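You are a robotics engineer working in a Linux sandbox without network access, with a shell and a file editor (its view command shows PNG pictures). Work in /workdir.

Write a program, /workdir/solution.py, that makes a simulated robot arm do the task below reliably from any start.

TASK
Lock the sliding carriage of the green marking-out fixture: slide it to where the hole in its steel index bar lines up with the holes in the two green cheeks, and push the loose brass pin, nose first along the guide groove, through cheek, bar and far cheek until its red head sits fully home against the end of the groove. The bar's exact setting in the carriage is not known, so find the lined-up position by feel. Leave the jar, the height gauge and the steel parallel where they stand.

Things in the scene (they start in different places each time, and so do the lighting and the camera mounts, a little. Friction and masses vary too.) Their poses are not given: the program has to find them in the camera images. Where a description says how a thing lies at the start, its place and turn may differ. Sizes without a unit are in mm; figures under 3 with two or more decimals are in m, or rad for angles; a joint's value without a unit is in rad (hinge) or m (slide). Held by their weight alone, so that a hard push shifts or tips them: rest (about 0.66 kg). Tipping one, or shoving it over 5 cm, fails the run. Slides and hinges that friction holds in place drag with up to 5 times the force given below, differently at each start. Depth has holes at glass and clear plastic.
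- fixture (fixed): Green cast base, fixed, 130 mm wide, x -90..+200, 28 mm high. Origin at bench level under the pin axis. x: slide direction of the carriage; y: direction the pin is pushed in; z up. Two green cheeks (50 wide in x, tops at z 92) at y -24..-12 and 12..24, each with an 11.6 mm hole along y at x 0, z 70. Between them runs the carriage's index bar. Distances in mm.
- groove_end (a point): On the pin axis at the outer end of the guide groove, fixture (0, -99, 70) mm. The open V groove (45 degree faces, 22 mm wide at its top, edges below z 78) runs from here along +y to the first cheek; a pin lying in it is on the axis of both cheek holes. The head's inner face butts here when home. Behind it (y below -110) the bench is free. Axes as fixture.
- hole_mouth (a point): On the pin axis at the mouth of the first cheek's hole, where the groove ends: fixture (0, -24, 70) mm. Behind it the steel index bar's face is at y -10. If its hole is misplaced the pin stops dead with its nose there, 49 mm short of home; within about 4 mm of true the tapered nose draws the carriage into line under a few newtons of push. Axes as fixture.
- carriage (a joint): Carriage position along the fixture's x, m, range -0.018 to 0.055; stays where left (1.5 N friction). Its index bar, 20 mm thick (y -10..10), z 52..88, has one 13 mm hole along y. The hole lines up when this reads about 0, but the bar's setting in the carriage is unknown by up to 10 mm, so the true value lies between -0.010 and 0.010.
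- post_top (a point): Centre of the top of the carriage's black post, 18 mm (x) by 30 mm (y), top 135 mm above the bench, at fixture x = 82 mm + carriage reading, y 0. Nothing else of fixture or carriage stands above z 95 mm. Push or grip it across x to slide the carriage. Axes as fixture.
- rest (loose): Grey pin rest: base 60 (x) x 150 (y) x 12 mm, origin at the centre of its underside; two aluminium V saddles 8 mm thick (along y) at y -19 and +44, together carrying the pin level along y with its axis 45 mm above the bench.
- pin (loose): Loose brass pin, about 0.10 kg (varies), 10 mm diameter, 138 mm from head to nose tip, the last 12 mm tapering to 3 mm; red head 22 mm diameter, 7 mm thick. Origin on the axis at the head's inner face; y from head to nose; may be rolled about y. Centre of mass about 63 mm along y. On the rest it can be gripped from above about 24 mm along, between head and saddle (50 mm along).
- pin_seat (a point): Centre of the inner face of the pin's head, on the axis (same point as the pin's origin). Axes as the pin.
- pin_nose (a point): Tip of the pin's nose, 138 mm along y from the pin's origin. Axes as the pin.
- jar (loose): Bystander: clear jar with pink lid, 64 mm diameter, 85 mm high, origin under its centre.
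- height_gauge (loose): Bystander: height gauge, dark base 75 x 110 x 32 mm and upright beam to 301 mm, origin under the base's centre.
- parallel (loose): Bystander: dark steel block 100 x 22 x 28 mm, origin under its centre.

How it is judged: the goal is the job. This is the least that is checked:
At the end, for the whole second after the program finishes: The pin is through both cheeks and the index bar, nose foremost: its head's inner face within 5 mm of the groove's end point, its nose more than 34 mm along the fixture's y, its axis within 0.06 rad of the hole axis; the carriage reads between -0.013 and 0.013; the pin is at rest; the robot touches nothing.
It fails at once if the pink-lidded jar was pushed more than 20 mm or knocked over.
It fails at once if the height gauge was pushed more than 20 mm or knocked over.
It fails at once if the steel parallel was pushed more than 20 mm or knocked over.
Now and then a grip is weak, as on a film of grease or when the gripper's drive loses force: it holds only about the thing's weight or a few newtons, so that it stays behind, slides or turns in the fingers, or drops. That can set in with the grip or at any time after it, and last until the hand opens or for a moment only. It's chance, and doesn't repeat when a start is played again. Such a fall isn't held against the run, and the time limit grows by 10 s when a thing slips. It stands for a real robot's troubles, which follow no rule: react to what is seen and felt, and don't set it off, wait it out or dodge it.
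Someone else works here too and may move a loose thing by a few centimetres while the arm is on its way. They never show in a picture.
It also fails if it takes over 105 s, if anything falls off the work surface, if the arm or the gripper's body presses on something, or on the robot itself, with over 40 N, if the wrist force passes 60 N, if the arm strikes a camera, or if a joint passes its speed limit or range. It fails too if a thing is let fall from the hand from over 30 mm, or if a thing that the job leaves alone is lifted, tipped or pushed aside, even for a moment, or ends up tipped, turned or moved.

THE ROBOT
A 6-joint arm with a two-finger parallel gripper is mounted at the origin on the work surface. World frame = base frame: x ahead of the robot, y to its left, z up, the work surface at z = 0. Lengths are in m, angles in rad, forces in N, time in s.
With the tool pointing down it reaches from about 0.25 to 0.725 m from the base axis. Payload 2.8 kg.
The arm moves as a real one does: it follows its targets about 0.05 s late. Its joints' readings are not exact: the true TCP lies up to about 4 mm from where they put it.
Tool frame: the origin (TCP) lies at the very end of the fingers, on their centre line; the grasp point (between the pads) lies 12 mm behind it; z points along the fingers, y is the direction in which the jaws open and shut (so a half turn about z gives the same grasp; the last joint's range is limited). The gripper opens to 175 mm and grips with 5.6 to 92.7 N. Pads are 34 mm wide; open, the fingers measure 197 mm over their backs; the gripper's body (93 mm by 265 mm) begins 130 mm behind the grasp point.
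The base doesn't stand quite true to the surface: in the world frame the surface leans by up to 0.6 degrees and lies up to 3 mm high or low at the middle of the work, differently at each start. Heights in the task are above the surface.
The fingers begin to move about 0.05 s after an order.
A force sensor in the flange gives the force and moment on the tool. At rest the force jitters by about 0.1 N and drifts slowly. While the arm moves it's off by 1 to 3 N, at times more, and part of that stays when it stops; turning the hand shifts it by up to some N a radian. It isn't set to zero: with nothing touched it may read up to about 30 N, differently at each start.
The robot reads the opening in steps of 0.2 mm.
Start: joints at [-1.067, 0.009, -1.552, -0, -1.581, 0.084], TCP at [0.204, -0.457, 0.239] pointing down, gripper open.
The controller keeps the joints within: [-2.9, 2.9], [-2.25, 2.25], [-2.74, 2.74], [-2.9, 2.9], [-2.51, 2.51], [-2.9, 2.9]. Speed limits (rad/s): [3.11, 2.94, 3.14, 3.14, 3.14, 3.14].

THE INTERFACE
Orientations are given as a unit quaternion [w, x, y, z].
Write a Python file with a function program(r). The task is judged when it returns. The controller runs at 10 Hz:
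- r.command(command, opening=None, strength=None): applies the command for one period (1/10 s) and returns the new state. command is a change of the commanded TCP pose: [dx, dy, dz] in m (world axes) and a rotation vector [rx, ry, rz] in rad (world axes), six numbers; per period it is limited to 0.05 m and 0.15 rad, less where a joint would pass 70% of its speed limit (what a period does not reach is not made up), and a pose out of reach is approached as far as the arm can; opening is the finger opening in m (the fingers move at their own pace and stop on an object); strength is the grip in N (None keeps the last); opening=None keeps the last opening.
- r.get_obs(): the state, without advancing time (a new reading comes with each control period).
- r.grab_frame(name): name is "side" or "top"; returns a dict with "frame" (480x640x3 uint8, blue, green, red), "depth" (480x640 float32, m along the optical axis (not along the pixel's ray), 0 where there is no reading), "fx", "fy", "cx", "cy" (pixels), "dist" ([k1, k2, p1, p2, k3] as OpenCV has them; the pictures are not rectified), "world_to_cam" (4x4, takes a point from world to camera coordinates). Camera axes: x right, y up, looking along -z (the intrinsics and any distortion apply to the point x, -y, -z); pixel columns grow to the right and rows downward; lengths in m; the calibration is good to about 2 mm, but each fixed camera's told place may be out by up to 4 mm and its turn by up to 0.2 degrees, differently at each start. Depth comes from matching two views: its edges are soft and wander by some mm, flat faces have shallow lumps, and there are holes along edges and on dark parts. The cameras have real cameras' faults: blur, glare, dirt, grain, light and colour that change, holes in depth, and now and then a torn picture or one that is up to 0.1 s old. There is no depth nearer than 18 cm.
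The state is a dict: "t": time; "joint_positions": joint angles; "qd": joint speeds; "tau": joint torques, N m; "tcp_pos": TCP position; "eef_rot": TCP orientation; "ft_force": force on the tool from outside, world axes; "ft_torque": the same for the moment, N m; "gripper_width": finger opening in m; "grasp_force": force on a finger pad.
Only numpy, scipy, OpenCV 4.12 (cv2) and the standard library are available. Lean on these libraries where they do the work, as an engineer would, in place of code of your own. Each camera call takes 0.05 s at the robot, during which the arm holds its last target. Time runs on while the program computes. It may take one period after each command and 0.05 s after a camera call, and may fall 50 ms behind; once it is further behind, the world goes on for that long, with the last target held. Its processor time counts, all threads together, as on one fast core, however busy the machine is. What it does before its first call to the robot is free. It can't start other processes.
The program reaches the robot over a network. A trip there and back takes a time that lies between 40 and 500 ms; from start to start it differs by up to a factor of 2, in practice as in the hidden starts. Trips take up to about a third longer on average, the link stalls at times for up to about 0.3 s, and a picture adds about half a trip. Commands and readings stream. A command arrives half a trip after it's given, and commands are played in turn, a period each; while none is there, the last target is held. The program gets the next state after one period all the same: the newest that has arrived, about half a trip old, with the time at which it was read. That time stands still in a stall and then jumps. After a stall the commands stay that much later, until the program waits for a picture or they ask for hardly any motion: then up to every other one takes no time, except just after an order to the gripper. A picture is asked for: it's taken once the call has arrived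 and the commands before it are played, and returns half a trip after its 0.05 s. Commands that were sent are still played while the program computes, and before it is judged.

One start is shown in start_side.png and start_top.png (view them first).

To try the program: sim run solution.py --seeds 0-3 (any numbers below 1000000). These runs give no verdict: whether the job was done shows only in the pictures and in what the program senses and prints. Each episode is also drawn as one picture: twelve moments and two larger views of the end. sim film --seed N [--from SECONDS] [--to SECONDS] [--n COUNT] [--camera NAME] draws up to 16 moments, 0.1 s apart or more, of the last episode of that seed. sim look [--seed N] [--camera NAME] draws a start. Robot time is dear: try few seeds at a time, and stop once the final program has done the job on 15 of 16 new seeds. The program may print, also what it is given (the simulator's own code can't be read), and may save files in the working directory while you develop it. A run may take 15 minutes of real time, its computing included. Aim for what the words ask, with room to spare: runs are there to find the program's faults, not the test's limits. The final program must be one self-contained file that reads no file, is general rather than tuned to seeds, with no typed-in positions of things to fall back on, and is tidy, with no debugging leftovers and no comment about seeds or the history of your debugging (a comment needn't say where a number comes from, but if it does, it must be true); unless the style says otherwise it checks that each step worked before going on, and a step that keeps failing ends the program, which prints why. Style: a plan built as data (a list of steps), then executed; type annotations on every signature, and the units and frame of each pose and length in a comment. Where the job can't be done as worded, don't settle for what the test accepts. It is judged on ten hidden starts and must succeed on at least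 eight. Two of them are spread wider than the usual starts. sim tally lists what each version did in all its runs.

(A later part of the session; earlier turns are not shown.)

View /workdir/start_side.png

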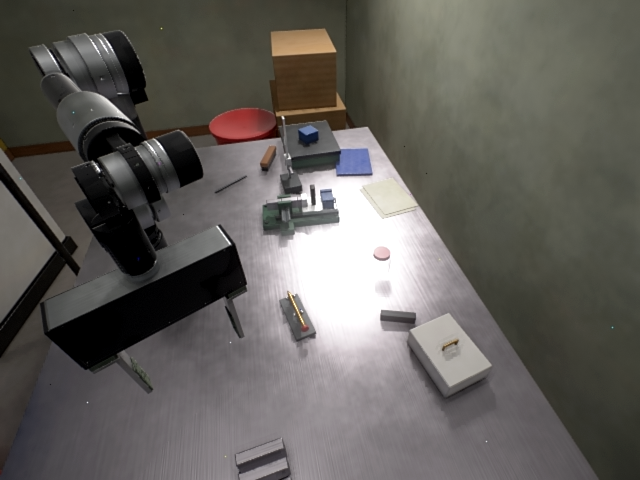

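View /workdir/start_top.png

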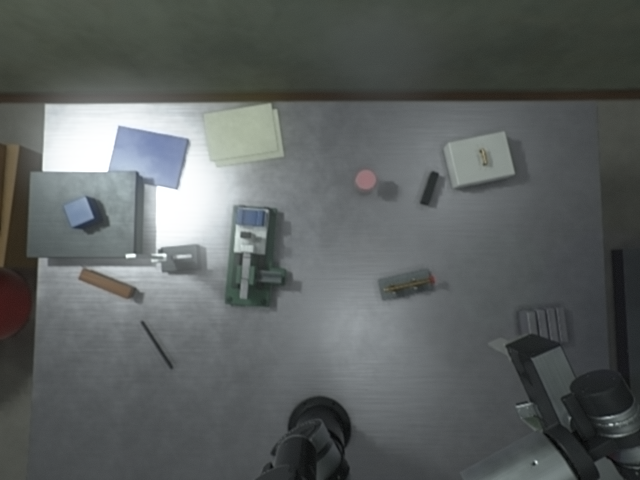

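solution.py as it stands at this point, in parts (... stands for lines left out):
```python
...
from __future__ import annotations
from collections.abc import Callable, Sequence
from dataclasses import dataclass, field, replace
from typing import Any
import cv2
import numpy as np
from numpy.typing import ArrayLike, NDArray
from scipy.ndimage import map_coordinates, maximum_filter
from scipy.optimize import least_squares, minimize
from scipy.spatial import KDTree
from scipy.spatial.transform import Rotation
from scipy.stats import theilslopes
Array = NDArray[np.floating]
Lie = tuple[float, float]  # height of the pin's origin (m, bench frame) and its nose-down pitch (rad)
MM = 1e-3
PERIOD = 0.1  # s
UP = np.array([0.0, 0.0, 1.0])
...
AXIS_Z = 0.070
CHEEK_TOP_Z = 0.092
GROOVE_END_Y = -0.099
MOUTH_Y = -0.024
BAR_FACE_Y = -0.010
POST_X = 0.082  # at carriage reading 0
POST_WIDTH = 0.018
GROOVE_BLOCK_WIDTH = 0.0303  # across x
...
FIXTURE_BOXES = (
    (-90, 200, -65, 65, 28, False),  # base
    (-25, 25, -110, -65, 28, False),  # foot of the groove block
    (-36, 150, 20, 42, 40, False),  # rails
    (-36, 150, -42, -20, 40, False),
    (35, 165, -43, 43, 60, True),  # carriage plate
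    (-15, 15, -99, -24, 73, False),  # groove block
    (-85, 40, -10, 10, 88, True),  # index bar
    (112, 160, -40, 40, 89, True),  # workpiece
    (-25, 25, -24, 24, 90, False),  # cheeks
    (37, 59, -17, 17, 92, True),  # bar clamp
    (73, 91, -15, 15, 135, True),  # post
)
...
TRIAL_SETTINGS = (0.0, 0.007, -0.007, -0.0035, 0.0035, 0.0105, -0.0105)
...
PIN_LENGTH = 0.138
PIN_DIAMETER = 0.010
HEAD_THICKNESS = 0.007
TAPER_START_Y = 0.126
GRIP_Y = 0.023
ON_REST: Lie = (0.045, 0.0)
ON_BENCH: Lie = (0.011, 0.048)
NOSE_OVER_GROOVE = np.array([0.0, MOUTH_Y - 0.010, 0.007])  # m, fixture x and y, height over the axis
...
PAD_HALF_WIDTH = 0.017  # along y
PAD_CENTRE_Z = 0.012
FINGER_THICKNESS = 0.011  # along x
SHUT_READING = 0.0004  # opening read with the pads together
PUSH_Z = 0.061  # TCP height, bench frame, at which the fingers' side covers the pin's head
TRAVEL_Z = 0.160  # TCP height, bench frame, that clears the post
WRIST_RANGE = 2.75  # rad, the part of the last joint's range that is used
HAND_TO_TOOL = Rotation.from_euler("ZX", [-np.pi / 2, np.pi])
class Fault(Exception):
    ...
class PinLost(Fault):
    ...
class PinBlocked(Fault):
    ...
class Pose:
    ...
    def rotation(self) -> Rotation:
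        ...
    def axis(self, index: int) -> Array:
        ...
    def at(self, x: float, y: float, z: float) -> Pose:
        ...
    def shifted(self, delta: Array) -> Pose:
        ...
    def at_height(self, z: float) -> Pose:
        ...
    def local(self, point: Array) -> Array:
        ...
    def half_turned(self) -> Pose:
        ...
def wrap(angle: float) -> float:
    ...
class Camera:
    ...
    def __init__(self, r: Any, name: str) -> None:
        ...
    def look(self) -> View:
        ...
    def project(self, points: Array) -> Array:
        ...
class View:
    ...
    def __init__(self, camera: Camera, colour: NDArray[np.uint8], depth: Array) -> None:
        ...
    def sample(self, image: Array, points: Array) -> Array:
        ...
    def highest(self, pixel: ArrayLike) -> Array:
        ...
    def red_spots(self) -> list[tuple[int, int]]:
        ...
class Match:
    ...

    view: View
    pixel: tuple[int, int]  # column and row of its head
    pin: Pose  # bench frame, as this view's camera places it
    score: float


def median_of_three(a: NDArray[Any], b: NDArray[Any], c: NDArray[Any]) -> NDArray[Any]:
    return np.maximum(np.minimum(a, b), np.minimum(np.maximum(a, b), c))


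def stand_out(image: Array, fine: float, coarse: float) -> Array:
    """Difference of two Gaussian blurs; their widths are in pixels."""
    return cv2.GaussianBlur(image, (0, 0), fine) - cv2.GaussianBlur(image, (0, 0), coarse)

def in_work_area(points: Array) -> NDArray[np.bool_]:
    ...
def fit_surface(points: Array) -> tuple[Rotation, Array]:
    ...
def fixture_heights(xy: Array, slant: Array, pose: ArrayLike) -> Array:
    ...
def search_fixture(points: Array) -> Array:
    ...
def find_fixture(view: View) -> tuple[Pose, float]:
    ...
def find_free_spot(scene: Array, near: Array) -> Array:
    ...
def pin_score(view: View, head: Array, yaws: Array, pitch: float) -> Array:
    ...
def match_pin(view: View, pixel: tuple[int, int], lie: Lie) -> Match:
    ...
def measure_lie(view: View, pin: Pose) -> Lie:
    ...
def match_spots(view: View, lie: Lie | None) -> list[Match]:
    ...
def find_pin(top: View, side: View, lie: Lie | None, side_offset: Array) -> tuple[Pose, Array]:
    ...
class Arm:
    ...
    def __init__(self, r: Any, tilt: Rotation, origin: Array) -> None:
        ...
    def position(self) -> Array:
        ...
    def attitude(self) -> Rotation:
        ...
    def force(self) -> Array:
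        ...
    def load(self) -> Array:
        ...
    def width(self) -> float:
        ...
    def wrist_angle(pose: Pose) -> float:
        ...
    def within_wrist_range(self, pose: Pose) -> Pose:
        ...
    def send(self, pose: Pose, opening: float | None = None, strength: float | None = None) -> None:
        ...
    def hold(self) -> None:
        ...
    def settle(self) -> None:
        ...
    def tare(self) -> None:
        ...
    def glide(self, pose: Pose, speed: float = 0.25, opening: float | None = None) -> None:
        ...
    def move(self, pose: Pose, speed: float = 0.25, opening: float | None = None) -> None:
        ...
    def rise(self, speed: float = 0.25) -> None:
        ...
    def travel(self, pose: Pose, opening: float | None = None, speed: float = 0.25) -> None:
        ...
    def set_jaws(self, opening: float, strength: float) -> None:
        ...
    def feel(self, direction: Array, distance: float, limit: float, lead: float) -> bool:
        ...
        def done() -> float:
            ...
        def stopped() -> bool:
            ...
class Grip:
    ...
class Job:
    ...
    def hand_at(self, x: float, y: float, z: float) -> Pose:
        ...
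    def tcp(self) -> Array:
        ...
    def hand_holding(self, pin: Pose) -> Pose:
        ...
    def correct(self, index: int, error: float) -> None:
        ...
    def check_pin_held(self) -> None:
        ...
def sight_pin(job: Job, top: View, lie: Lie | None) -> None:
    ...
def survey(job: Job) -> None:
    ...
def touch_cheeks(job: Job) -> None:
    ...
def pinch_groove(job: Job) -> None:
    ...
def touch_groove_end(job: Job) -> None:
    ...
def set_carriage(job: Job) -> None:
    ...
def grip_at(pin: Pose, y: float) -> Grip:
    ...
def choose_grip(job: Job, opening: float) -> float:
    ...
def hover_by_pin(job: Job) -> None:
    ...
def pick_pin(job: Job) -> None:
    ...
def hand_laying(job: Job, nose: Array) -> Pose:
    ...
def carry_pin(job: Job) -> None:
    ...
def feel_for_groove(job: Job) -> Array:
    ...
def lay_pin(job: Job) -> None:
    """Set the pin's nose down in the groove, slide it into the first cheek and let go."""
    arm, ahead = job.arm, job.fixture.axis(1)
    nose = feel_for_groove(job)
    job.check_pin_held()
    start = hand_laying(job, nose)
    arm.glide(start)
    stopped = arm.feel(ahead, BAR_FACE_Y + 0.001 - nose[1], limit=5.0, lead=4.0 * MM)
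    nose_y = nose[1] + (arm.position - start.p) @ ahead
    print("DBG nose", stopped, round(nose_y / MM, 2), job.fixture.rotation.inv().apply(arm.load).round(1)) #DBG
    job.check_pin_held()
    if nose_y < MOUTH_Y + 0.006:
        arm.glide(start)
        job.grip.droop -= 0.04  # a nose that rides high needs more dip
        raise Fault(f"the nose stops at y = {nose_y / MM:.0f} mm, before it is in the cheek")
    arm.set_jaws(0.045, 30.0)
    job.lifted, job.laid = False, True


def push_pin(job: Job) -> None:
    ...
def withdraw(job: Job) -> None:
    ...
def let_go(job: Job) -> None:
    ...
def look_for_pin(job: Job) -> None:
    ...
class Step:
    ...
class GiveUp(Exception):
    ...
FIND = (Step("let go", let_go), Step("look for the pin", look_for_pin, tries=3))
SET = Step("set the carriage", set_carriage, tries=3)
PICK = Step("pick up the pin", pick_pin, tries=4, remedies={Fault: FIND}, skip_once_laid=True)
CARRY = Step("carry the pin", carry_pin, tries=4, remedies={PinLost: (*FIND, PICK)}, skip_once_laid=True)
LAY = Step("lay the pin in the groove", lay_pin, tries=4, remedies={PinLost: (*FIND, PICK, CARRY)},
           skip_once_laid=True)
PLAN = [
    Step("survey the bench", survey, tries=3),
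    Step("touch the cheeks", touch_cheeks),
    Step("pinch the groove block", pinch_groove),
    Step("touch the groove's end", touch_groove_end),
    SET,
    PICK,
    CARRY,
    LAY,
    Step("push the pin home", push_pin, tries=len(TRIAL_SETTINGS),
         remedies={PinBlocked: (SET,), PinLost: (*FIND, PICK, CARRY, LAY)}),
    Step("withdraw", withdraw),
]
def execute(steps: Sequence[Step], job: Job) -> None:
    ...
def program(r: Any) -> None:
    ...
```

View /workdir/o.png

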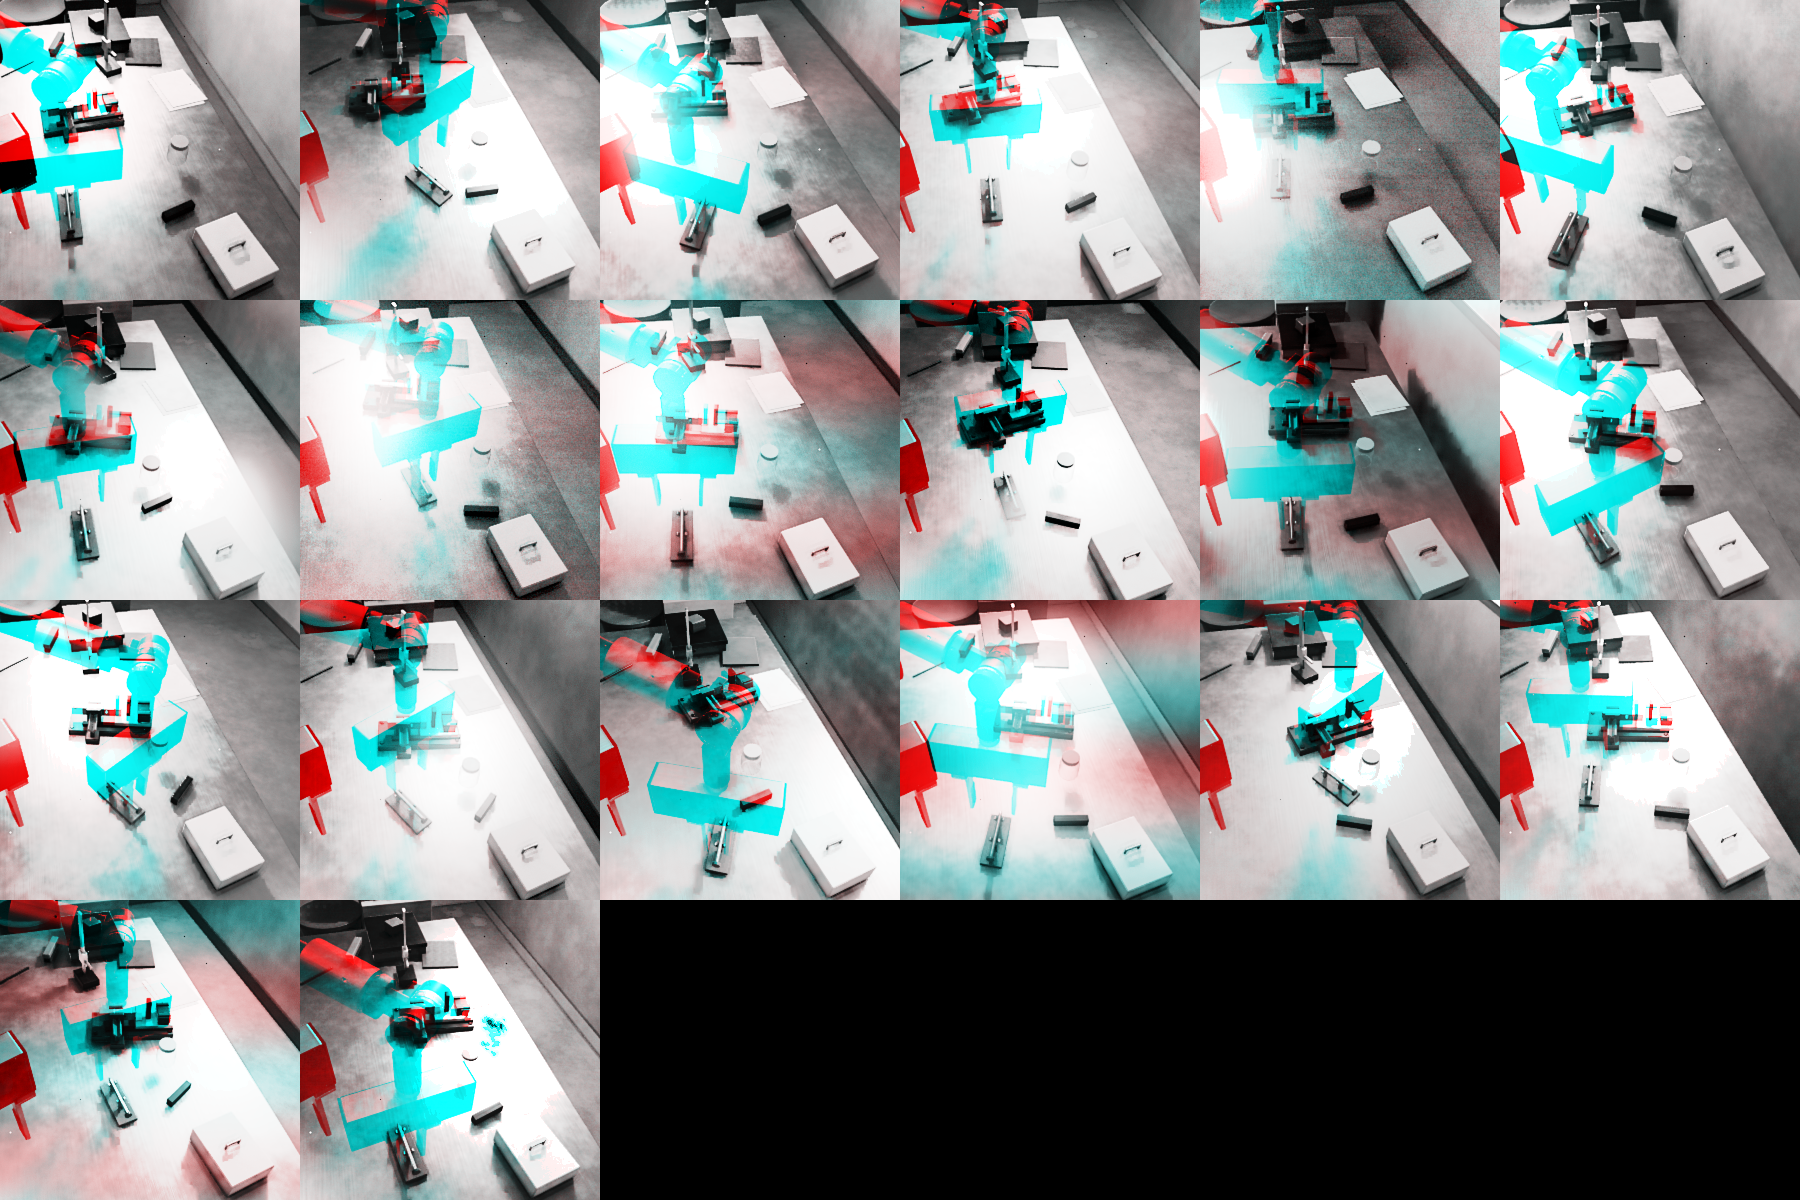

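```bash
cd /workdir; cat > inj2.py <<'E'

_hover=hover_by_pin
def hover_by_pin(job):
    if MODE=='G': job.pin=replace(job.pin.shifted(np.array([.03,-.025,0])),yaw=job.pin.yaw+.2)
    _hover(job)
_grip_at=grip_at
def grip_at(pin,y):
    g=_grip_at(pin,y)
    if MODE=='G': g.turned=True
    if MODE=='H': g.droop=.33
    return g
def inject(job,o,s):
    if MODE=='H' and job.lifted and not hasattr(job,'_x') and job.tcp()[2]>.1: job._x=1; job.grip.droop=0.
    return o,s
def _verify(job):
    hy=GROOVE_END_Y-HEAD_THICKNESS-PAD_HALF_WIDTH
    job.arm.travel(job.hand_at(0,hy-.008,PUSH_Z)); job.arm.tare(); job.arm.feel(job.fixture.axis(1),.012,.7,1e-3); print('   retouch gap mm',round((hy-job.tcp()[1])*1e3,2))
    job.arm.glide(job.hand_at(0,hy-.008,PUSH_Z)); look_for_pin(job); print('   seen in fixture frame',(job.fixture.local(job.pin.p)*1e3).round(1),round(job.pin.yaw-job.fixture.yaw,3),job.pin.pitch,job.laid)
PLAN.append(Step('verify',_verify,1))
E
for m in "G 19" "H 123"; do set -- $m; (cat solution.py hook.py inj2.py; echo "MODE='$1'") > dev_$1.py; sim run dev_$1.py --seeds $2 | grep -v -e 'DBG pinch' -e 'touch the' -e 'pinch the' -e offset; done
```

```text
seed 19: ran (71.85 s, 0.8 s of it while the program computed)
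  peaks (forces smoothed over 0.04 s; joint_speed as a share of its limit): {'wrist_N': 18.95, 'joint_speed': 0.55}
  printed:
      0.6 s  survey the bench: done
       fixture [513.2 199.4   0. ] -0.266 28.6 pin [ 438.3 -424.    45. ] 0.375 0.0 side [2.1 2.3 0. ]
     21.4 s  set the carriage: done
    DBG seen 39.3 -0.201
    DBG grip Grip(y=0.023, depth=0.012, turned=True, droop=0.0) 0.025
     35.5 s  pick up the pin: done
       fixture [513.2 199.4   0. ] -0.266 0.3 pin [ 438.1 -423.9   45. ] 0.374 0.0 side [2.1 2.3 0. ]
     38.9 s  carry the pin: done
    DBG lay -2.32 [-2.7  0.4  3.6]
    DBG nose False -9.21 [-0.6 -0.7  1. ]
     46.2 s  lay the pin in the groove: done
    DBG push -0.11
     59.1 s  push the pin home: done
     60.2 s  withdraw: done
       retouch gap mm -0.01
       seen in fixture frame [ -0.5 -98.8  63.5] -0.003 -0.22716932413469296 True
     68.6 s  verify: done
    The pin is home and the carriage is locked.
    tag 51_19
seed 19 drawn, picture: /workdir/pics/film_27_19.png
1 run
seed 123: ran (78.92 s, 0.82 s of it while the program computed)
  peaks (forces smoothed over 0.04 s; joint_speed as a share of its limit): {'wrist_N': 19.44, 'joint_speed': 0.52}
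  printed:
      0.4 s  survey the bench: done
       fixture [594.1 155.7   0. ] -0.19 23.6 pin [ 637.6 -275.2   45. ] 0.316 0.0 side [1.9 4.8 0. ]
     20.5 s  set the carriage: done
    DBG seen 1.0 -0.03
    DBG grip Grip(y=0.023, depth=0.012, turned=np.False_, droop=0.33) 0.025
     29.3 s  pick up the pin: done
       fixture [594.1 155.7   0. ] -0.19 0.2 pin [ 637.6 -275.2   45. ] 0.316 0.0 side [1.9 4.8 0. ]
     31.9 s  carry the pin: done
    DBG lay 9.08 [-1.4  0.5  3. ]
    DBG lay -0.98 [-2.8  0.3  4.4]
    DBG nose True -10.03 [-1.  -5.7  3. ]
     41.9 s  lay the pin in the groove: done
    DBG push 47.34
     45.5 s  push the pin home: the pin stops 47 mm short with the carriage at 0.2 mm
     49.8 s  set the carriage: done
    DBG push 48.05
     54.2 s  push the pin home: the pin stops 48 mm short with the carriage at 7.8 mm
     58.8 s  set the carriage: done
    DBG push -0.11
     66.8 s  push the pin home: done
     67.8 s  withdraw: done
       retouch gap mm -0.0
       seen in fixture frame [ -0.7 -98.4  65. ] 0.018 -0.20325217904271697 True
     75.7 s  verify: done
    The pin is home and the carriage is locked.
    tag 59_15
seed 123 drawn, picture: /workdir/pics/film_28_123.png
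1 run
```

```bash
cd /workdir; sed -i '/#DBG$/d' solution.py; sed -i 's/    stopped = arm.feel(ahead, BAR_FACE_Y/    arm.feel(ahead, BAR_FACE_Y/' solution.py; awk 'length>120{print FILENAME": "FNR}' solution.py; sed -n '375,$p' solution.py
```

```text
# ------------------------------------------------------------------------------------- arm


class Arm:
    """Moves the hand through poses of the bench frame, as the joints' readings place it."""

    def __init__(self, r: Any, tilt: Rotation, origin: Array) -> None:
        self.r, self.tilt, self.origin = r, tilt, origin  # the bench frame in the world frame
        self.obs = r.get_obs()
        self.fresh = True  # whether the last period brought a new reading
        self.zero = self.force
        self.sent = (self.position, self.attitude)  # commanded TCP: m, rotation; bench frame
        jaws = self.attitude.apply([1.0, 0.0, 0.0])
        self.goal = self.within_wrist_range(Pose(self.position, np.arctan2(jaws[1], jaws[0])))

    @property
    def position(self) -> Array:
        """TCP as read, m, bench frame."""
        return self.tilt.inv().apply(self.obs["tcp_pos"] - self.origin)

    @property
    def attitude(self) -> Rotation:
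        """Hand frame as read, in the bench frame."""
        return self.tilt.inv() * Rotation.from_quat(np.roll(self.obs["eef_rot"], -1)) * HAND_TO_TOOL.inv()

    @property
    def force(self) -> Array:
        """Force on the hand, N, bench axes, with the sensor's unknown offset."""
        return self.tilt.inv().apply(self.obs["ft_force"])

    @property
    def load(self) -> Array:
        """Force on the hand since it was last free, N, bench axes."""
        return self.force - self.zero

    @property
    def width(self) -> float:
        """Gap between the pads, m."""
        return self.obs["gripper_width"] - SHUT_READING

    @staticmethod
    def wrist_angle(pose: Pose) -> float:
        """About what the last joint reads, rad, with the hand at this pose."""
        return wrap(np.arctan2(pose.p[1], pose.p[0]) + np.pi / 2 - pose.yaw)

    def within_wrist_range(self, pose: Pose) -> Pose:
        """The same pose, with its yaw unwound to the turn that the last joint can make."""
        return replace(pose, yaw=np.arctan2(pose.p[1], pose.p[0]) + np.pi / 2 - self.wrist_angle(pose))

    def send(self, pose: Pose, opening: float | None = None, strength: float | None = None) -> None:
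        """Command the pose for one period; opening in m, strength in N."""
        position, attitude = self.sent
        turn = (pose.rotation * attitude.inv()).as_rotvec()
        before = self.obs["t"]
        self.obs = self.r.command(np.r_[self.tilt.apply(pose.p - position), self.tilt.apply(turn)], opening, strength)
        self.fresh = self.obs["t"] > before
        self.goal, self.sent = pose, (pose.p, pose.rotation)

    def hold(self) -> None:
        """Keep the target until a new reading has come."""
        for _ in range(20):
            self.send(self.goal)
            if self.fresh:
                return
        raise Fault("no readings come from the robot")

    def settle(self) -> None:
        """Wait until the commands have been played and the arm stands still."""
        for waited in range(25):
            before = self.position
            self.hold()
            still = np.linalg.norm(self.position - before) < 0.3 * MM and np.abs(self.obs["qd"]).max() < 0.02
            if still and waited >= (2 if np.linalg.norm(self.position - self.goal.p) < 2 * MM else 6):
                return

    def tare(self) -> None:
        """Take the mean of three force readings as zero load; the hand must be at rest and free."""
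        readings = [self.force]
        for _ in range(2):
            self.hold()
            readings.append(self.force)
        self.zero = np.mean(readings, axis=0)

    def glide(self, pose: Pose, speed: float = 0.25, opening: float | None = None) -> None:
        """Send a smooth straight move at a mean speed (m/s), without waiting for its end."""
        start, pose = self.goal, self.within_wrist_range(pose)
        heading = (pose.p - start.p) / max(np.linalg.norm(pose.p - start.p), 1 * MM)
        distance = np.linalg.norm(pose.p - start.p)
        angle = abs(pose.yaw - start.yaw) + abs(pose.pitch - start.pitch)
        periods = max(1, int(np.ceil(max(distance / speed, 2.0 * np.sqrt(distance), angle / 0.7) / PERIOD)))
        for share in 0.5 - 0.5 * np.cos(np.linspace(0, np.pi, periods + 1)[1:]):
            self.send(Pose(start.p + share * (pose.p - start.p), start.yaw + share * (pose.yaw - start.yaw),
                           start.pitch + share * (pose.pitch - start.pitch)), opening)
            if -self.load @ heading > 20.0 + 5.0 * angle:  # turning shifts the sensor's offset
                self.send(replace(self.goal, p=self.position))
                raise Fault("the hand ran into something")

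    def move(self, pose: Pose, speed: float = 0.25, opening: float | None = None) -> None:
        """Glide to the pose and check that the hand got there."""
        for _ in range(2):
            self.glide(pose, speed, opening)
            self.settle()
            if (np.linalg.norm(self.position - pose.p) < 3 * MM
                    and (self.attitude * pose.rotation.inv()).magnitude() < 0.015):
                self.zero = self.force
                return
            self.sent = (self.position, self.attitude)  # the controller drops what it can't reach in time
            self.goal = replace(self.goal, p=self.position)
        raise Fault(f"the hand does not reach {np.round(pose.p, 3)}")

    def rise(self, speed: float = 0.25) -> None:
        """Go straight up to travelling height."""
        if self.goal.p[2] < TRAVEL_Z - 0.005:
            self.glide(self.goal.at_height(TRAVEL_Z), speed)

    def travel(self, pose: Pose, opening: float | None = None, speed: float = 0.25) -> None:
        """Go up, over and down to the pose, setting the opening (m) on the way over."""
        self.rise(speed)
        self.glide(pose.at_height(max(TRAVEL_Z, pose.p[2])), speed, opening)
        self.move(pose, speed)

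    def set_jaws(self, opening: float, strength: float) -> None:
        """Order an opening (m) at a strength (N) and wait until the fingers have stopped."""
        first = self.width
        self.send(self.goal, opening, strength)
        for waited in range(20):
            before = self.width
            self.hold()
            begun = abs(self.width - first) > 1 * MM or abs(self.width - opening) < 1 * MM or waited > 7
            if begun and abs(self.width - before) < 0.5 * MM:
                return

    def feel(self, direction: Array, distance: float, limit: float, lead: float) -> bool:
        """Advance along a unit vector (bench frame) by a distance (m); True if something stops the hand.

        Stopped means a load over limit (N). A target that leads the last reading by lead (m) only
        creeps on, which bounds the force however late the readings come. A stopped hand is left
        resting against the obstacle.
        """
        start, sent = self.goal, 0.0

        def done() -> float:
            return (self.position - start.p) @ direction

        def stopped() -> bool:
            if -self.load @ direction > limit:
                self.hold()  # one reading may be a jolt
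            return -self.load @ direction > limit

        while not stopped():
            if sent >= distance:
                self.settle()
                if not stopped():
                    return False
            elif self.fresh:
                sent = min(distance, sent + np.clip(lead - (sent - done()), 0.25 * MM, lead / 3))
                self.send(start.shifted(direction * sent))
            else:
                self.hold()
        self.send(start.shifted(direction * done()))
        return True


# ----------------------------------------------------------------------------------- steps


@dataclass
class Grip:
    """How the hand holds the pin, or is to hold it."""

    y: float  # m, pin frame: the middle of the pads
    depth: float  # m from the fingertips to the pin's axis
    turned: bool  # whether the hand is half a turn round
    droop: float = 0.0  # rad by which the pin has turned nose-down in the fingers


@dataclass
class Job:
    """What is known so far. Poses and points are in the bench frame, as the top camera places them."""

    top: Camera
    side: Camera
    arm: Arm
    parked: Pose  # hand pose that leaves both cameras a clear view
    fixture: Pose = field(init=False)
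    pin: Pose = field(init=False)  # where it was last seen
    scene: Array = field(init=False)  # m, the points that the top camera last saw
    grip: Grip = field(init=False)
    carriage: float = 0.0  # m, reading
    settings: list[float] = field(default_factory=lambda: list(TRIAL_SETTINGS))  # m, readings still to try
    offset: Array = field(default_factory=lambda: np.zeros(3))  # m, a point by the arm less by the top camera
    side_offset: Array = field(default_factory=lambda: np.zeros(3))  # m, by the top less by the side camera
    just_seen: bool = False  # whether the pin was sighted right before the hand set out for it
    lifted: bool = False  # whether the hand has lifted the pin and not opened since
    laid: bool = False  # whether the pin lies in the groove with its nose in the cheek

    def hand_at(self, x: float, y: float, z: float) -> Pose:
        """Hand pose, jaws along the slide, that has the TCP at (x, y, z), m, fixture frame."""
        return self.fixture.at(x, y, z).shifted(self.offset)

    def tcp(self) -> Array:
        """The TCP as read, m, fixture frame."""
        return self.fixture.local(self.arm.position - self.offset)

    def hand_holding(self, pin: Pose) -> Pose:
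        """Hand pose that has the held pin at the given pose."""
        pads = replace(pin.at(0, self.grip.y, 0), pitch=pin.pitch - self.grip.droop)
        hand = pads.at(0, 0, -self.grip.depth).shifted(self.offset)
        return hand.half_turned() if self.grip.turned else hand

    def correct(self, index: int, error: float) -> None:
        """Take in an error (m) between arm and camera found along one of the fixture's axes."""
        if abs(error) > 0.016:
            raise Fault(f"the fixture is felt {error / MM:.0f} mm from where it is seen")
        self.offset = self.offset + self.fixture.axis(index) * error

    def check_pin_held(self) -> None:
        if not abs(self.arm.width - PIN_DIAMETER) < 2.5 * MM:
            raise PinLost(f"the fingers are {self.arm.width / MM:.1f} mm apart: they don't hold the shaft")


def sight_pin(job: Job, top: View, lie: Lie | None) -> None:
    """Note where the pin and everything around it are."""
    job.scene = top.points[in_work_area(top.points)]
    job.pin, job.side_offset = find_pin(top, job.side.look(), lie, job.side_offset)


def survey(job: Job) -> None:
    """Find the fixture, the carriage and the pin on its rest."""
    top = job.top.look()
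    job.fixture, job.carriage = find_fixture(top)
    sight_pin(job, top, ON_REST)


def touch_cheeks(job: Job) -> None:
    """Height of the fixture: shut fingers down onto the cheeks."""
    job.arm.travel(job.hand_at(0, 0, CHEEK_TOP_Z + 0.012), opening=0.0)
    if not job.arm.feel(-UP, 0.026, limit=3.0, lead=2.6 * MM):
        raise Fault("the cheeks are not felt")
    job.correct(2, job.tcp()[2] - CHEEK_TOP_Z)


def pinch_groove(job: Job) -> None:
    """The groove's line: jaws shut weakly on its block stop when the nearer finger touches."""
    arm, y = job.arm, -0.062
    arm.glide(job.hand_at(*job.tcp()[:2], CHEEK_TOP_Z + 0.010))
    arm.glide(job.hand_at(0, y, CHEEK_TOP_Z + 0.010), opening=0.065)
    arm.move(job.hand_at(0, y, AXIS_Z - 0.006), speed=0.06)
    for _ in range(4):
        arm.set_jaws(0.0, 6.0)
        spare = (arm.width - GROOVE_BLOCK_WIDTH) / 2  # m, half the gap at the other finger
        if spare < -2 * MM:
            break
        job.correct(0, job.tcp()[0] + np.sign(arm.load @ job.fixture.axis(0)) * spare)
        if spare < 1 * MM:
            arm.set_jaws(0.050, 6.0)
            return
        arm.send(arm.goal, arm.width + 0.008)
        arm.move(job.hand_at(0, y, AXIS_Z - 0.006))
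    arm.set_jaws(0.065, 6.0)
    raise Fault("the jaws do not centre on the groove block")


def touch_groove_end(job: Job) -> None:
    """The groove's end: the side of the shut fingers against it."""
    arm, touching = job.arm, GROOVE_END_Y - PAD_HALF_WIDTH
    arm.move(job.hand_at(0, touching - 0.015, PUSH_Z), opening=0.050)
    arm.set_jaws(0.0, 30.0)
    if not arm.feel(job.fixture.axis(1), 0.030, limit=3.0, lead=3.5 * MM):
        raise Fault("the groove's end is not felt")
    job.correct(1, job.tcp()[1] - touching)
    arm.glide(job.hand_at(0, touching - 0.008, PUSH_Z))


def set_carriage(job: Job) -> None:
    """Grip the post and slide the carriage to the next trial setting."""
    if not job.settings:
        raise Fault("the pin goes in at no setting of the carriage")
    arm, setting, z = job.arm, job.settings.pop(0), 0.113  # z: m, TCP, fixture frame
    try:
        arm.travel(job.hand_at(POST_X + job.carriage, 0, z), opening=0.050)
        arm.set_jaws(0.0, 12.0)
        aim, way = setting, np.sign(setting - job.carriage)
        for _ in range(2):
            if arm.width < POST_WIDTH - 2 * MM:
                raise Fault("the post is not between the fingers")
            arm.glide(job.hand_at(POST_X + aim, 0, z), speed=0.035)
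            arm.settle()
            job.carriage = job.tcp()[0] - POST_X - way * (arm.width - POST_WIDTH) / 2  # it lags in slack jaws
            if abs(job.carriage - setting) < 1 * MM:
                break
            aim += np.clip(setting - job.carriage, -2 * MM, 2 * MM)  # friction holds the arm back
        if abs(job.carriage - setting) > 1.5 * MM:
            raise Fault(f"the carriage stays at {job.carriage / MM:.1f} mm instead of {setting / MM:.1f} mm")
    except Fault:
        job.settings.insert(1, setting)  # a wedged nose may bar this way only
        raise
    finally:
        arm.send(replace(arm.goal, p=arm.position))
        arm.set_jaws(max(0.045, arm.width + 0.010), 12.0)


def grip_at(pin: Pose, y: float) -> Grip:
    """The grip y (m, pin frame) along the pin that keeps the fingertips off the bench."""
    headroom = pin.at(0, y, 0).p[2] - PAD_HALF_WIDTH * abs(np.sin(pin.pitch)) - 1.5 * MM
    return Grip(y, min(PAD_CENTRE_Z, headroom / np.cos(pin.pitch)), abs(Arm.wrist_angle(pin)) > WRIST_RANGE)


def choose_grip(job: Job, opening: float) -> float:
    """Set the grip nearest the head that leaves room for fingers at this opening (m).

    Returns the height (m) above the gripping pose from which the fingers may meet something.
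    """
    job.grip, lowest = grip_at(job.pin, GRIP_Y), 0.025
    if abs(job.pin.p[2] - ON_REST[0]) < 1 * MM and job.pin.pitch == ON_REST[1]:
        return lowest  # the rest has room for the fingers there
    x, y, z = job.pin.local(job.scene).T  # m, pin frame
    own = (np.abs(x) < np.where(y < 0.006, 0.017, 0.010)) & (y > -0.015) & (y < PIN_LENGTH) & (z < 0.016)
    options = []
    for grip in (grip_at(job.pin, along) for along in np.arange(GRIP_Y, 0.11, 0.008)):
        inway = ~own & (z > 0.006 - grip.depth) & (job.scene[:, 2] > 0.008)
        room = np.maximum(np.abs(x[inway]) - opening / 2 - FINGER_THICKNESS, np.abs(y[inway] - grip.y) - PAD_HALF_WIDTH)
        tallest = z[inway][room < 0.010].max(initial=0.0)
        options.append((min(np.partition(room, 3)[3], 0.003) - 0.02 * grip.y, grip, tallest + grip.depth + 0.008))
    _, job.grip, height = max(options, key=lambda option: option[0])
    return max(height, lowest)


def hover_by_pin(job: Job) -> None:
    """Go close to the pin and see from the side whether someone has moved it."""
    middle = job.pin.at(0, PIN_LENGTH / 2, 0).p
    away = (middle - job.side.place) * (1, 1, 0)  # hovering beyond the pin keeps it in view
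    job.grip = grip_at(job.pin, GRIP_Y)
    hover = Pose(middle + job.offset + 0.04 * away / np.linalg.norm(away), job.hand_holding(job.pin).yaw)
    near = np.linalg.norm(job.scene[:, :2] - hover.p[:2], axis=1) < 0.13
    job.arm.travel(hover.at_height(max(0.105, job.scene[near, 2].max() + 0.015)), opening=0.100)
    seen = [match.pin.shifted(job.side_offset) for match in match_spots(job.side.look(), (job.pin.p[2], job.pin.pitch))
            if match.score > 0.04 and np.linalg.norm(match.pin.p - job.pin.p) < 0.10]
    if not seen:
        raise PinLost("the side camera does not show the pin near where it lay")
    if np.linalg.norm(seen[0].p - job.pin.p) > 3 * MM or abs(wrap(seen[0].yaw - job.pin.yaw)) > 0.06:
        job.pin = seen[0]


def pick_pin(job: Job) -> None:
    """Grip the pin's shaft and lift it."""
    arm, opening = job.arm, 0.030
    if job.just_seen:
        job.just_seen, over = False, TRAVEL_Z
    else:
        hover_by_pin(job)
        over = arm.goal.p[2]
    height = choose_grip(job, opening)
    hand = job.hand_holding(job.pin)
    above = hand.at(0, 0, height)
    arm.glide(above.at_height(max(over, above.p[2])), opening=opening)
    arm.move(above, speed=0.15)
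    if arm.feel(-hand.axis(2), height, limit=4.0, lead=3.3 * MM):
        short = hand.local(arm.position)[2] + 1 * MM
        if short > job.grip.depth - 3 * MM:
            raise PinLost("the fingers land on something beside the pin")
        job.grip.depth -= short
        arm.move(job.hand_holding(job.pin))
    arm.set_jaws(0.0, 30.0)
    job.check_pin_held()
    job.lifted = True
    arm.glide(arm.goal.shifted(UP * 0.020), speed=0.06)
    if job.grip.y > GRIP_Y:
        raise Fault("there was no room to grip the pin by its head's end: it has to be moved first")


def hand_laying(job: Job, nose: Array) -> Pose:
    """Hand pose that has the pin's nose at (x, y, height over the axis), m, fixture frame.

    The pin dips a little, so that it is always the nose that the groove puts on the axis.
    """
    taper = job.fixture.at(nose[0], nose[1] - (PIN_LENGTH - TAPER_START_Y), AXIS_Z + nose[2])
    return job.hand_holding(replace(taper, pitch=0.05).at(0, -TAPER_START_Y, 0))


def carry_pin(job: Job) -> None:
    """Bring the pin over the groove."""
    job.arm.rise(speed=0.15)
    job.check_pin_held()
    job.arm.move(hand_laying(job, NOSE_OVER_GROOVE).at_height(TRAVEL_Z), speed=0.2)
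    job.check_pin_held()


def feel_for_groove(job: Job) -> Array:
    """Lower the nose into the groove; returns where it lies there, as hand_laying takes it."""
    arm, nose = job.arm, NOSE_OVER_GROOVE.copy()
    for _ in range(3):
        free = arm.zero
        arm.move(hand_laying(job, nose), speed=0.08)
        job.check_pin_held()
        if (arm.force - free)[2] > 2.5:  # a drooping nose is down already: take the load off it
            arm.move(arm.goal.shifted(0.006 * UP))
        arm.tare()
        level = hand_laying(job, nose * (1, 1, 0)).p[2]
        if not arm.feel(-UP, arm.goal.p[2] - level + 0.007, limit=1.5, lead=2.4 * MM):
            return nose * (1, 1, 0)  # a pin that gives way in the fingers lies in the groove unfelt
        height = arm.position[2] - level
        if height < 0.004:
            aside = np.clip(arm.load @ job.fixture.axis(0), -2.0, 2.0) * 0.6 * MM  # down the face it met
            return np.array([aside, nose[1], height + 0.5 * MM - abs(aside) / 2])
        job.grip.droop += height / (TAPER_START_Y - GRIP_Y)
    raise Fault("the pin lands high above the groove")


def lay_pin(job: Job) -> None:
    """Set the pin's nose down in the groove, slide it into the first cheek and let go."""
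    arm, ahead = job.arm, job.fixture.axis(1)
    nose = feel_for_groove(job)
    job.check_pin_held()
    start = hand_laying(job, nose)
    arm.glide(start)
    arm.feel(ahead, BAR_FACE_Y + 0.001 - nose[1], limit=5.0, lead=4.0 * MM)
    nose_y = nose[1] + (arm.position - start.p) @ ahead
    job.check_pin_held()
    if nose_y < MOUTH_Y + 0.006:
        arm.glide(start)
        job.grip.droop -= 0.04  # a nose that rides high needs more dip
        raise Fault(f"the nose stops at y = {nose_y / MM:.0f} mm, before it is in the cheek")
    arm.set_jaws(0.045, 30.0)
    job.lifted, job.laid = False, True


def push_pin(job: Job) -> None:
    """Push the head with the side of the shut fingers, and tell from where it stops."""
    arm, z = job.arm, PUSH_Z
    home_y = GROOVE_END_Y - HEAD_THICKNESS - PAD_HALF_WIDTH  # m, TCP, fixture frame
    to_bar = GROOVE_END_Y + PIN_LENGTH - BAR_FACE_Y  # m short of home with the nose at the bar
    if arm.width > 0.030 and arm.goal.p[2] < TRAVEL_Z / 2 and not job.grip.turned:  # still astride the pin
        arm.move(job.hand_at(0, home_y - to_bar - 0.016, z))
        arm.set_jaws(0.0, 30.0)
    else:
        arm.travel(job.hand_at(0, home_y - to_bar - 0.012, z), opening=0.0)
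    ahead = job.fixture.axis(1)
    arm.feel(ahead, home_y + 0.006 - job.tcp()[1], limit=14.0, lead=4.5 * MM)
    short = home_y - job.tcp()[1]
    if 2.5 * MM < short < to_bar - 2.5 * MM:  # the nose is in the bar's hole but wedges
        arm.feel(ahead, short + 0.006, limit=26.0, lead=4.5 * MM)
        short = home_y - job.tcp()[1]
    arm.glide(job.hand_at(0, home_y - short - 0.008, z))
    if not -3.5 * MM < short < to_bar + 4 * MM:
        raise PinLost("the pin's head is not felt in the groove")
    if short > 2.5 * MM:
        raise PinBlocked(f"the pin stops {short / MM:.0f} mm short with the carriage at {job.carriage / MM:.1f} mm")


def withdraw(job: Job) -> None:
    """Lift the hand clear of everything."""
    job.arm.move(job.arm.goal.at_height(TRAVEL_Z))


def let_go(job: Job) -> None:
    """Open the hand; a pin that it has lifted is first put down on free bench."""
    arm = job.arm
    if job.lifted and arm.width > PIN_DIAMETER / 2:
        spot = find_free_spot(job.scene, job.fixture.at(0, -0.2, 0).p)
        pin = Pose(spot + UP * ON_BENCH[0], job.fixture.yaw, ON_BENCH[1]).at(0, -PIN_LENGTH / 2, 0)
        job.grip.droop = 0.0
        arm.travel(job.hand_holding(pin).at_height(0.025), speed=0.15)
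        arm.feel(-UP, 0.025, limit=8.0, lead=3.0 * MM)
    arm.set_jaws(max(0.030, arm.width), 30.0)
    job.lifted = False


def look_for_pin(job: Job) -> None:
    """Get out of the cameras' way and find the pin wherever it lies now."""
    job.arm.travel(job.parked, speed=0.3)
    sight_pin(job, job.top.look(), None)
    x, y, z = job.fixture.local(job.pin.p)  # m, fixture frame
    on_axis = abs(x) < 0.006 and abs(z - AXIS_Z) < 0.010 and abs(wrap(job.pin.yaw - job.fixture.yaw)) < 0.15
    job.just_seen, job.laid = True, on_axis and y + PIN_LENGTH > MOUTH_Y


# ------------------------------------------------------------------------------------ plan


@dataclass(frozen=True)
class Step:
    """An action that checks its own result, and what to do before retrying it after a fault."""

    name: str
    action: Callable[[Job], None]
    tries: int = 2
    remedies: dict[type[Fault], tuple[Step, ...]] = field(default_factory=dict)
    skip_once_laid: bool = False


class GiveUp(Exception):
    """A step has failed as often as it may."""


FIND = (Step("let go", let_go), Step("look for the pin", look_for_pin, tries=3))
SET = Step("set the carriage", set_carriage, tries=3)
PICK = Step("pick up the pin", pick_pin, tries=4, remedies={Fault: FIND}, skip_once_laid=True)
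CARRY = Step("carry the pin", carry_pin, tries=4, remedies={PinLost: (*FIND, PICK)}, skip_once_laid=True)
LAY = Step("lay the pin in the groove", lay_pin, tries=4, remedies={PinLost: (*FIND, PICK, CARRY)},
           skip_once_laid=True)
PLAN = [
    Step("survey the bench", survey, tries=3),
    Step("touch the cheeks", touch_cheeks),
    Step("pinch the groove block", pinch_groove),
    Step("touch the groove's end", touch_groove_end),
    SET,
    PICK,
    CARRY,
    LAY,
    Step("push the pin home", push_pin, tries=len(TRIAL_SETTINGS),
         remedies={PinBlocked: (SET,), PinLost: (*FIND, PICK, CARRY, LAY)}),
    Step("withdraw", withdraw),
]


def execute(steps: Sequence[Step], job: Job) -> None:
    """Run the steps in turn; after a fault, run the step's remedy for it and try the step again."""
    for step in steps:
        for attempt in range(1, step.tries + 1):
            if step.skip_once_laid and job.laid:
                break
            try:
                step.action(job)
                print(f"{job.arm.obs['t']:5.1f} s  {step.name}: done")
                break
            except Fault as fault:
                print(f"{job.arm.obs['t']:5.1f} s  {step.name}: {fault}")
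                if attempt == step.tries:
                    raise GiveUp(f"could not {step.name} in {attempt} tries: {fault}") from fault
                execute(next((fix for kind, fix in step.remedies.items() if isinstance(fault, kind)), ()), job)


def program(r: Any) -> None:
    top, side = Camera(r, "top"), Camera(r, "side")
    arm = Arm(r, top.tilt, top.origin)
    try:
        execute(PLAN, Job(top, side, arm, parked=arm.goal))
        print("The pin is home and the carriage is locked.")
    except GiveUp as reason:
        print(f"Stopped: {reason}")
```

```bash
cd /workdir; python3 - <<'E'
s=open('solution.py').read()
def rep(a,b,n=1):
    global s
    assert s.count(a)>=1,a
    s=s.replace(a,b) if n==0 else s.replace(a,b,n)
def span(a,b,new):
    global s
    i=s.index(a); j=s.index(b,i); s=s[:i]+new+s[j:]
span("        for waited in range(25):","    def tare(",'''        still = 0  # readings in a row without motion
        for waited in range(30):
            before = self.position
            self.hold()
            moving = np.linalg.norm(self.position - before) > 0.3 * MM or np.abs(self.obs["qd"]).max() > 0.02
            still = 0 if moving else still + 1
            arrived = np.linalg.norm(self.position - self.goal.p) < 2 * MM
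            if (arrived and still and waited >= 2) or still > 6:  # a shorter halt may be a stall of the link
                return

''')
rep('''            self.sent = (self.position, self.attitude)  # the controller drops''','''            if self.load @ (self.position - pose.p) > 10.0 * np.linalg.norm(self.position - pose.p):
                self.send(replace(self.goal, p=self.position))
                raise Fault("something holds the hand back")
            self.sent = (self.position, self.attitude)  # the controller drops''')
rep("        self.zero = self.force\n        self.sent","        self.zero = self.force  # N, bench axes: the reading with nothing touched\n        self.sent")
rep('''        heading = (pose.p - start.p) / max(np.linalg.norm(pose.p - start.p), 1 * MM)
        distance = np.linalg.norm(pose.p - start.p)
''','''        distance = np.linalg.norm(pose.p - start.p)  # m
        heading = (pose.p - start.p) / max(distance, 1 * MM)
''')
span("def feel_for_groove(","def push_pin(",'''def feel_for_groove(job: Job) -> tuple[Array, bool]:
    """Lower the nose into the groove. Returns where it is, as hand_laying takes it, and if that was felt."""
    arm, nose = job.arm, NOSE_OVER_GROOVE
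    lowest = -0.0055  # m over the axis: a pin that gives way in the fingers then lies level in the groove
    for _ in range(3):
        free = arm.zero
        arm.move(hand_laying(job, nose), speed=0.08)
        job.check_pin_held()
        if (arm.force - free)[2] > 2.5:  # a drooping nose is down already: take the load off it
            arm.move(arm.goal.shifted(0.006 * UP))
        arm.tare()
        level = hand_laying(job, nose * (1, 1, 0)).p[2]  # m, TCP, bench frame, with the nose on the axis
        if not arm.feel(-UP, arm.goal.p[2] - level - lowest, limit=1.5, lead=2.4 * MM):
            return np.array([0.0, nose[1], lowest]), False
        height = arm.position[2] - level  # m
        if height < 0.004:
            aside = np.clip(arm.load @ job.fixture.axis(0), -2.0, 2.0) * 0.6 * MM  # m, down the face it met
            return np.array([aside, nose[1], height + 0.5 * MM - abs(aside) / 2]), True
        job.grip.droop += height / (TAPER_START_Y - GRIP_Y)
    raise Fault("the pin lands high above the groove")


def check_nose_seen_in_cheek(job: Job) -> None:
    """A weak grip lets the pin slide back unfelt if its nose misses the hole, so look where the head is."""
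    for match in match_spots(job.side.look(), (AXIS_Z, 0.0)):
        x, y, _ = job.fixture.local(match.pin.p + job.side_offset)  # m, fixture frame
        if abs(x) < 0.015 and -0.030 < y + PIN_LENGTH - MOUTH_Y < 0.005:
            raise PinLost("the pin has slid back in the fingers")


def lay_pin(job: Job) -> None:
    """Set the pin's nose down in the groove, slide it into the first cheek and let go."""
    arm, ahead = job.arm, job.fixture.axis(1)
    nose, felt = feel_for_groove(job)
    job.check_pin_held()
    start = hand_laying(job, nose)
    arm.glide(start)
    arm.feel(ahead, BAR_FACE_Y + 0.001 - nose[1], limit=5.0, lead=4.0 * MM)
    nose_y = nose[1] + (arm.position - start.p) @ ahead  # m, fixture frame
    job.check_pin_held()
    if nose_y < MOUTH_Y + 0.006:
        arm.glide(start)
        job.grip.droop -= 0.04  # a nose that rides high needs more dip
        raise Fault(f"the nose stops at y = {nose_y / MM:.0f} mm, before it is in the cheek")
    if not felt:
        try:
            check_nose_seen_in_cheek(job)
        except PinLost:
            arm.glide(start, speed=0.03)
            raise
    arm.set_jaws(0.045, 30.0)
    job.lifted, job.laid = False, True


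''')
span("def check_nose_seen_in_cheek(","def lay_pin(",'''def seen_slid_back(job: Job) -> bool:
    """Whether the side camera shows the held pin with its nose outside the cheek."""
    heads = [job.fixture.local(match.pin.p + job.side_offset)  # m, fixture frame
             for match in match_spots(job.side.look(), (AXIS_Z, 0.0))]
    return any(abs(x) < 0.015 and -0.030 < y + PIN_LENGTH - MOUTH_Y < 0.005 for x, y, _ in heads)


''')
span("    if not felt:\n","    arm.set_jaws(0.045, 30.0)\n    job.lifted",'''    if not felt and seen_slid_back(job):  # in a weak grip, a nose that misses the hole isn't felt either
        arm.glide(start, speed=0.03)
        raise PinLost("the pin has slid back in the fingers")
''')
rep("    arm, z = job.arm, PUSH_Z\n","    arm = job.arm\n")
rep("0.016, z))","0.016, PUSH_Z))"); rep("0.012, z), opening=0.0)","0.012, PUSH_Z), opening=0.0)"); rep("short - 0.008, z))","short - 0.008, PUSH_Z))")
rep("    short = home_y - job.tcp()[1]\n    if 2.5","    short = home_y - job.tcp()[1]  # m\n    if 2.5")
rep("    arm = job.arm\n    if job.lifted and","    arm = job.arm\n    arm.settle()\n    if job.lifted and")
rep("    arm, y = job.arm, -0.062\n","    arm, y = job.arm, -0.062  # m, fixture frame: the middle of the block\n")
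rep("GROOVE_END_Y - PAD_HALF_WIDTH\n","GROOVE_END_Y - PAD_HALF_WIDTH  # m, TCP, fixture y\n")
rep("    arm, opening = job.arm, 0.030\n","    arm, opening = job.arm, 0.030  # m\n")
rep("job.just_seen, over = False, TRAVEL_Z\n","job.just_seen, over = False, TRAVEL_Z  # m, bench frame: height of the way to the pin\n")
rep("        short = hand.local(arm.position)[2] + 1 * MM\n","        short = hand.local(arm.position)[2] + 1 * MM  # m\n")
rep("    middle = job.pin.at(0, PIN_LENGTH / 2, 0).p\n","    middle = job.pin.at(0, PIN_LENGTH / 2, 0).p  # m, bench frame\n")
rep("        inway = ~own","        in_way = ~own")
rep("        room = np.maximum(np.abs(x[inway]) - opening / 2 - FINGER_THICKNESS, np.abs(y[inway] - grip.y) - PAD_HALF_WIDTH)\n        tallest = z[inway][room < 0.010].max(initial=0.0)\n        options.append((min(np.partition(room, 3)[3], 0.003) - 0.02 * grip.y, grip, tallest + grip.depth + 0.008))",
"""        room = np.maximum(np.abs(x) - opening / 2 - FINGER_THICKNESS, np.abs(y - grip.y) - PAD_HALF_WIDTH)[in_way]
        tallest = z[in_way][room < 0.010].max(initial=0.0)
        merit = min(np.partition(room, 3)[3], 0.003) - 0.02 * grip.y  # m; three stray points are let pass
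        options.append((merit, grip, tallest + grip.depth + 0.008))""")
rep("    def check_pin_held(self) -> None:\n",'    def check_pin_held(self) -> None:\n        """Raise unless the fingers are the shaft\'s diameter apart."""\n')
rep("c: NDArray[Any]) -> NDArray[Any]:\n",'c: NDArray[Any]) -> NDArray[Any]:\n    """The median of three images, pixel by pixel."""\n')
rep("def program(r: Any) -> None:\n",'def program(r: Any) -> None:\n    """Run the plan on the robot r."""\n')
open('solution.py','w').write(s)
E
awk 'length>120{print FILENAME": "FNR}' solution.py
cat > inj3.py <<'E'

def inject(job,o,s):
    return (o,5.6) if job.lifted else (o,s)
_ffg=feel_for_groove
def feel_for_groove(job):
    n,f=_ffg(job); print('   groove',(n*1e3).round(1),f); return n,False
_ssb=seen_slid_back
def seen_slid_back(job):
    print('   heads',[((job.fixture.local(m.pin.p+job.side_offset)*1e3).round(1),round(m.score,3)) for m in match_spots(job.side.look(),(AXIS_Z,0.))][:2],job.tcp()*1e3)
    return _ssb(job)
E
cat solution.py hook.py inj3.py > dev_W.py; sim run dev_W.py --seeds 144-145 | grep -v -e 'touch the' -e 'pinch the' -e offset
```

```text
seed 144: ran (67.48 s, 0.78 s of it while the program computed)
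  peaks (forces smoothed over 0.04 s; joint_speed as a share of its limit): {'wrist_N': 21.23, 'joint_speed': 0.41}
  printed:
      0.5 s  survey the bench: done
       fixture [565.4  78.1   0. ] -0.245 27.8 pin [ 564.  -222.3   45. ] -0.34 0.0 side [-10.    2.3   0. ]
     23.8 s  set the carriage: done
     33.4 s  pick up the pin: done
       fixture [565.4  78.1   0. ] -0.245 0.5 pin [ 564.  -222.3   45. ] -0.34 0.0 side [-10.    2.3   0. ]
     35.8 s  carry the pin: done
       groove [  0.  -34.   -5.5] False
       heads [(array([  -4.8, -148.1,   70. ]), np.float64(0.296)), (array([-274.4,  374.5,   70. ]), np.float64(0.042))] [  -0.26278928 -125.86002642   58.15587961]
     46.8 s  lay the pin in the groove: done
     51.2 s  push the pin home: the pin stops 48 mm short with the carriage at 0.5 mm
     55.7 s  set the carriage: done
     64.8 s  push the pin home: done
     66.0 s  withdraw: done
    The pin is home and the carriage is locked.
    tag 56_7
seed 145: ran (51.51 s, 0.66 s of it while the program computed)
  peaks (forces smoothed over 0.04 s; joint_speed as a share of its limit): {'wrist_N': 22.89, 'joint_speed': 0.43}
  printed:
      0.4 s  survey the bench: done
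       fixture [540.5  21.2   0. ] -0.167 44.2 pin [ 505.8 -242.    45. ] 0.747 0.0 side [-0.5 -1.   0. ]
     21.0 s  set the carriage: done
     30.0 s  pick up the pin: done
       fixture [540.5  21.2   0. ] -0.167 -0.6 pin [ 505.8 -242.    45. ] 0.747 0.0 side [-0.5 -1.   0. ]
     32.6 s  carry the pin: done
       groove [ -1.1 -34.   -5.4] True
       heads [(array([  -3.1, -143. ,   70. ]), np.float64(0.06)), (array([-202.7,  570.9,   70. ]), np.float64(0.035))] [  -1.10770139 -124.57373173   57.99731659]
     41.8 s  lay the pin in the groove: done
     48.9 s  push the pin home: done
     50.0 s  withdraw: done
    The pin is home and the carriage is locked.
    tag 54_2
seed 144 drawn, picture: /workdir/pics/film_30_144.png
seed 145 drawn, picture: /workdir/pics/film_30_145.png
2 run
```

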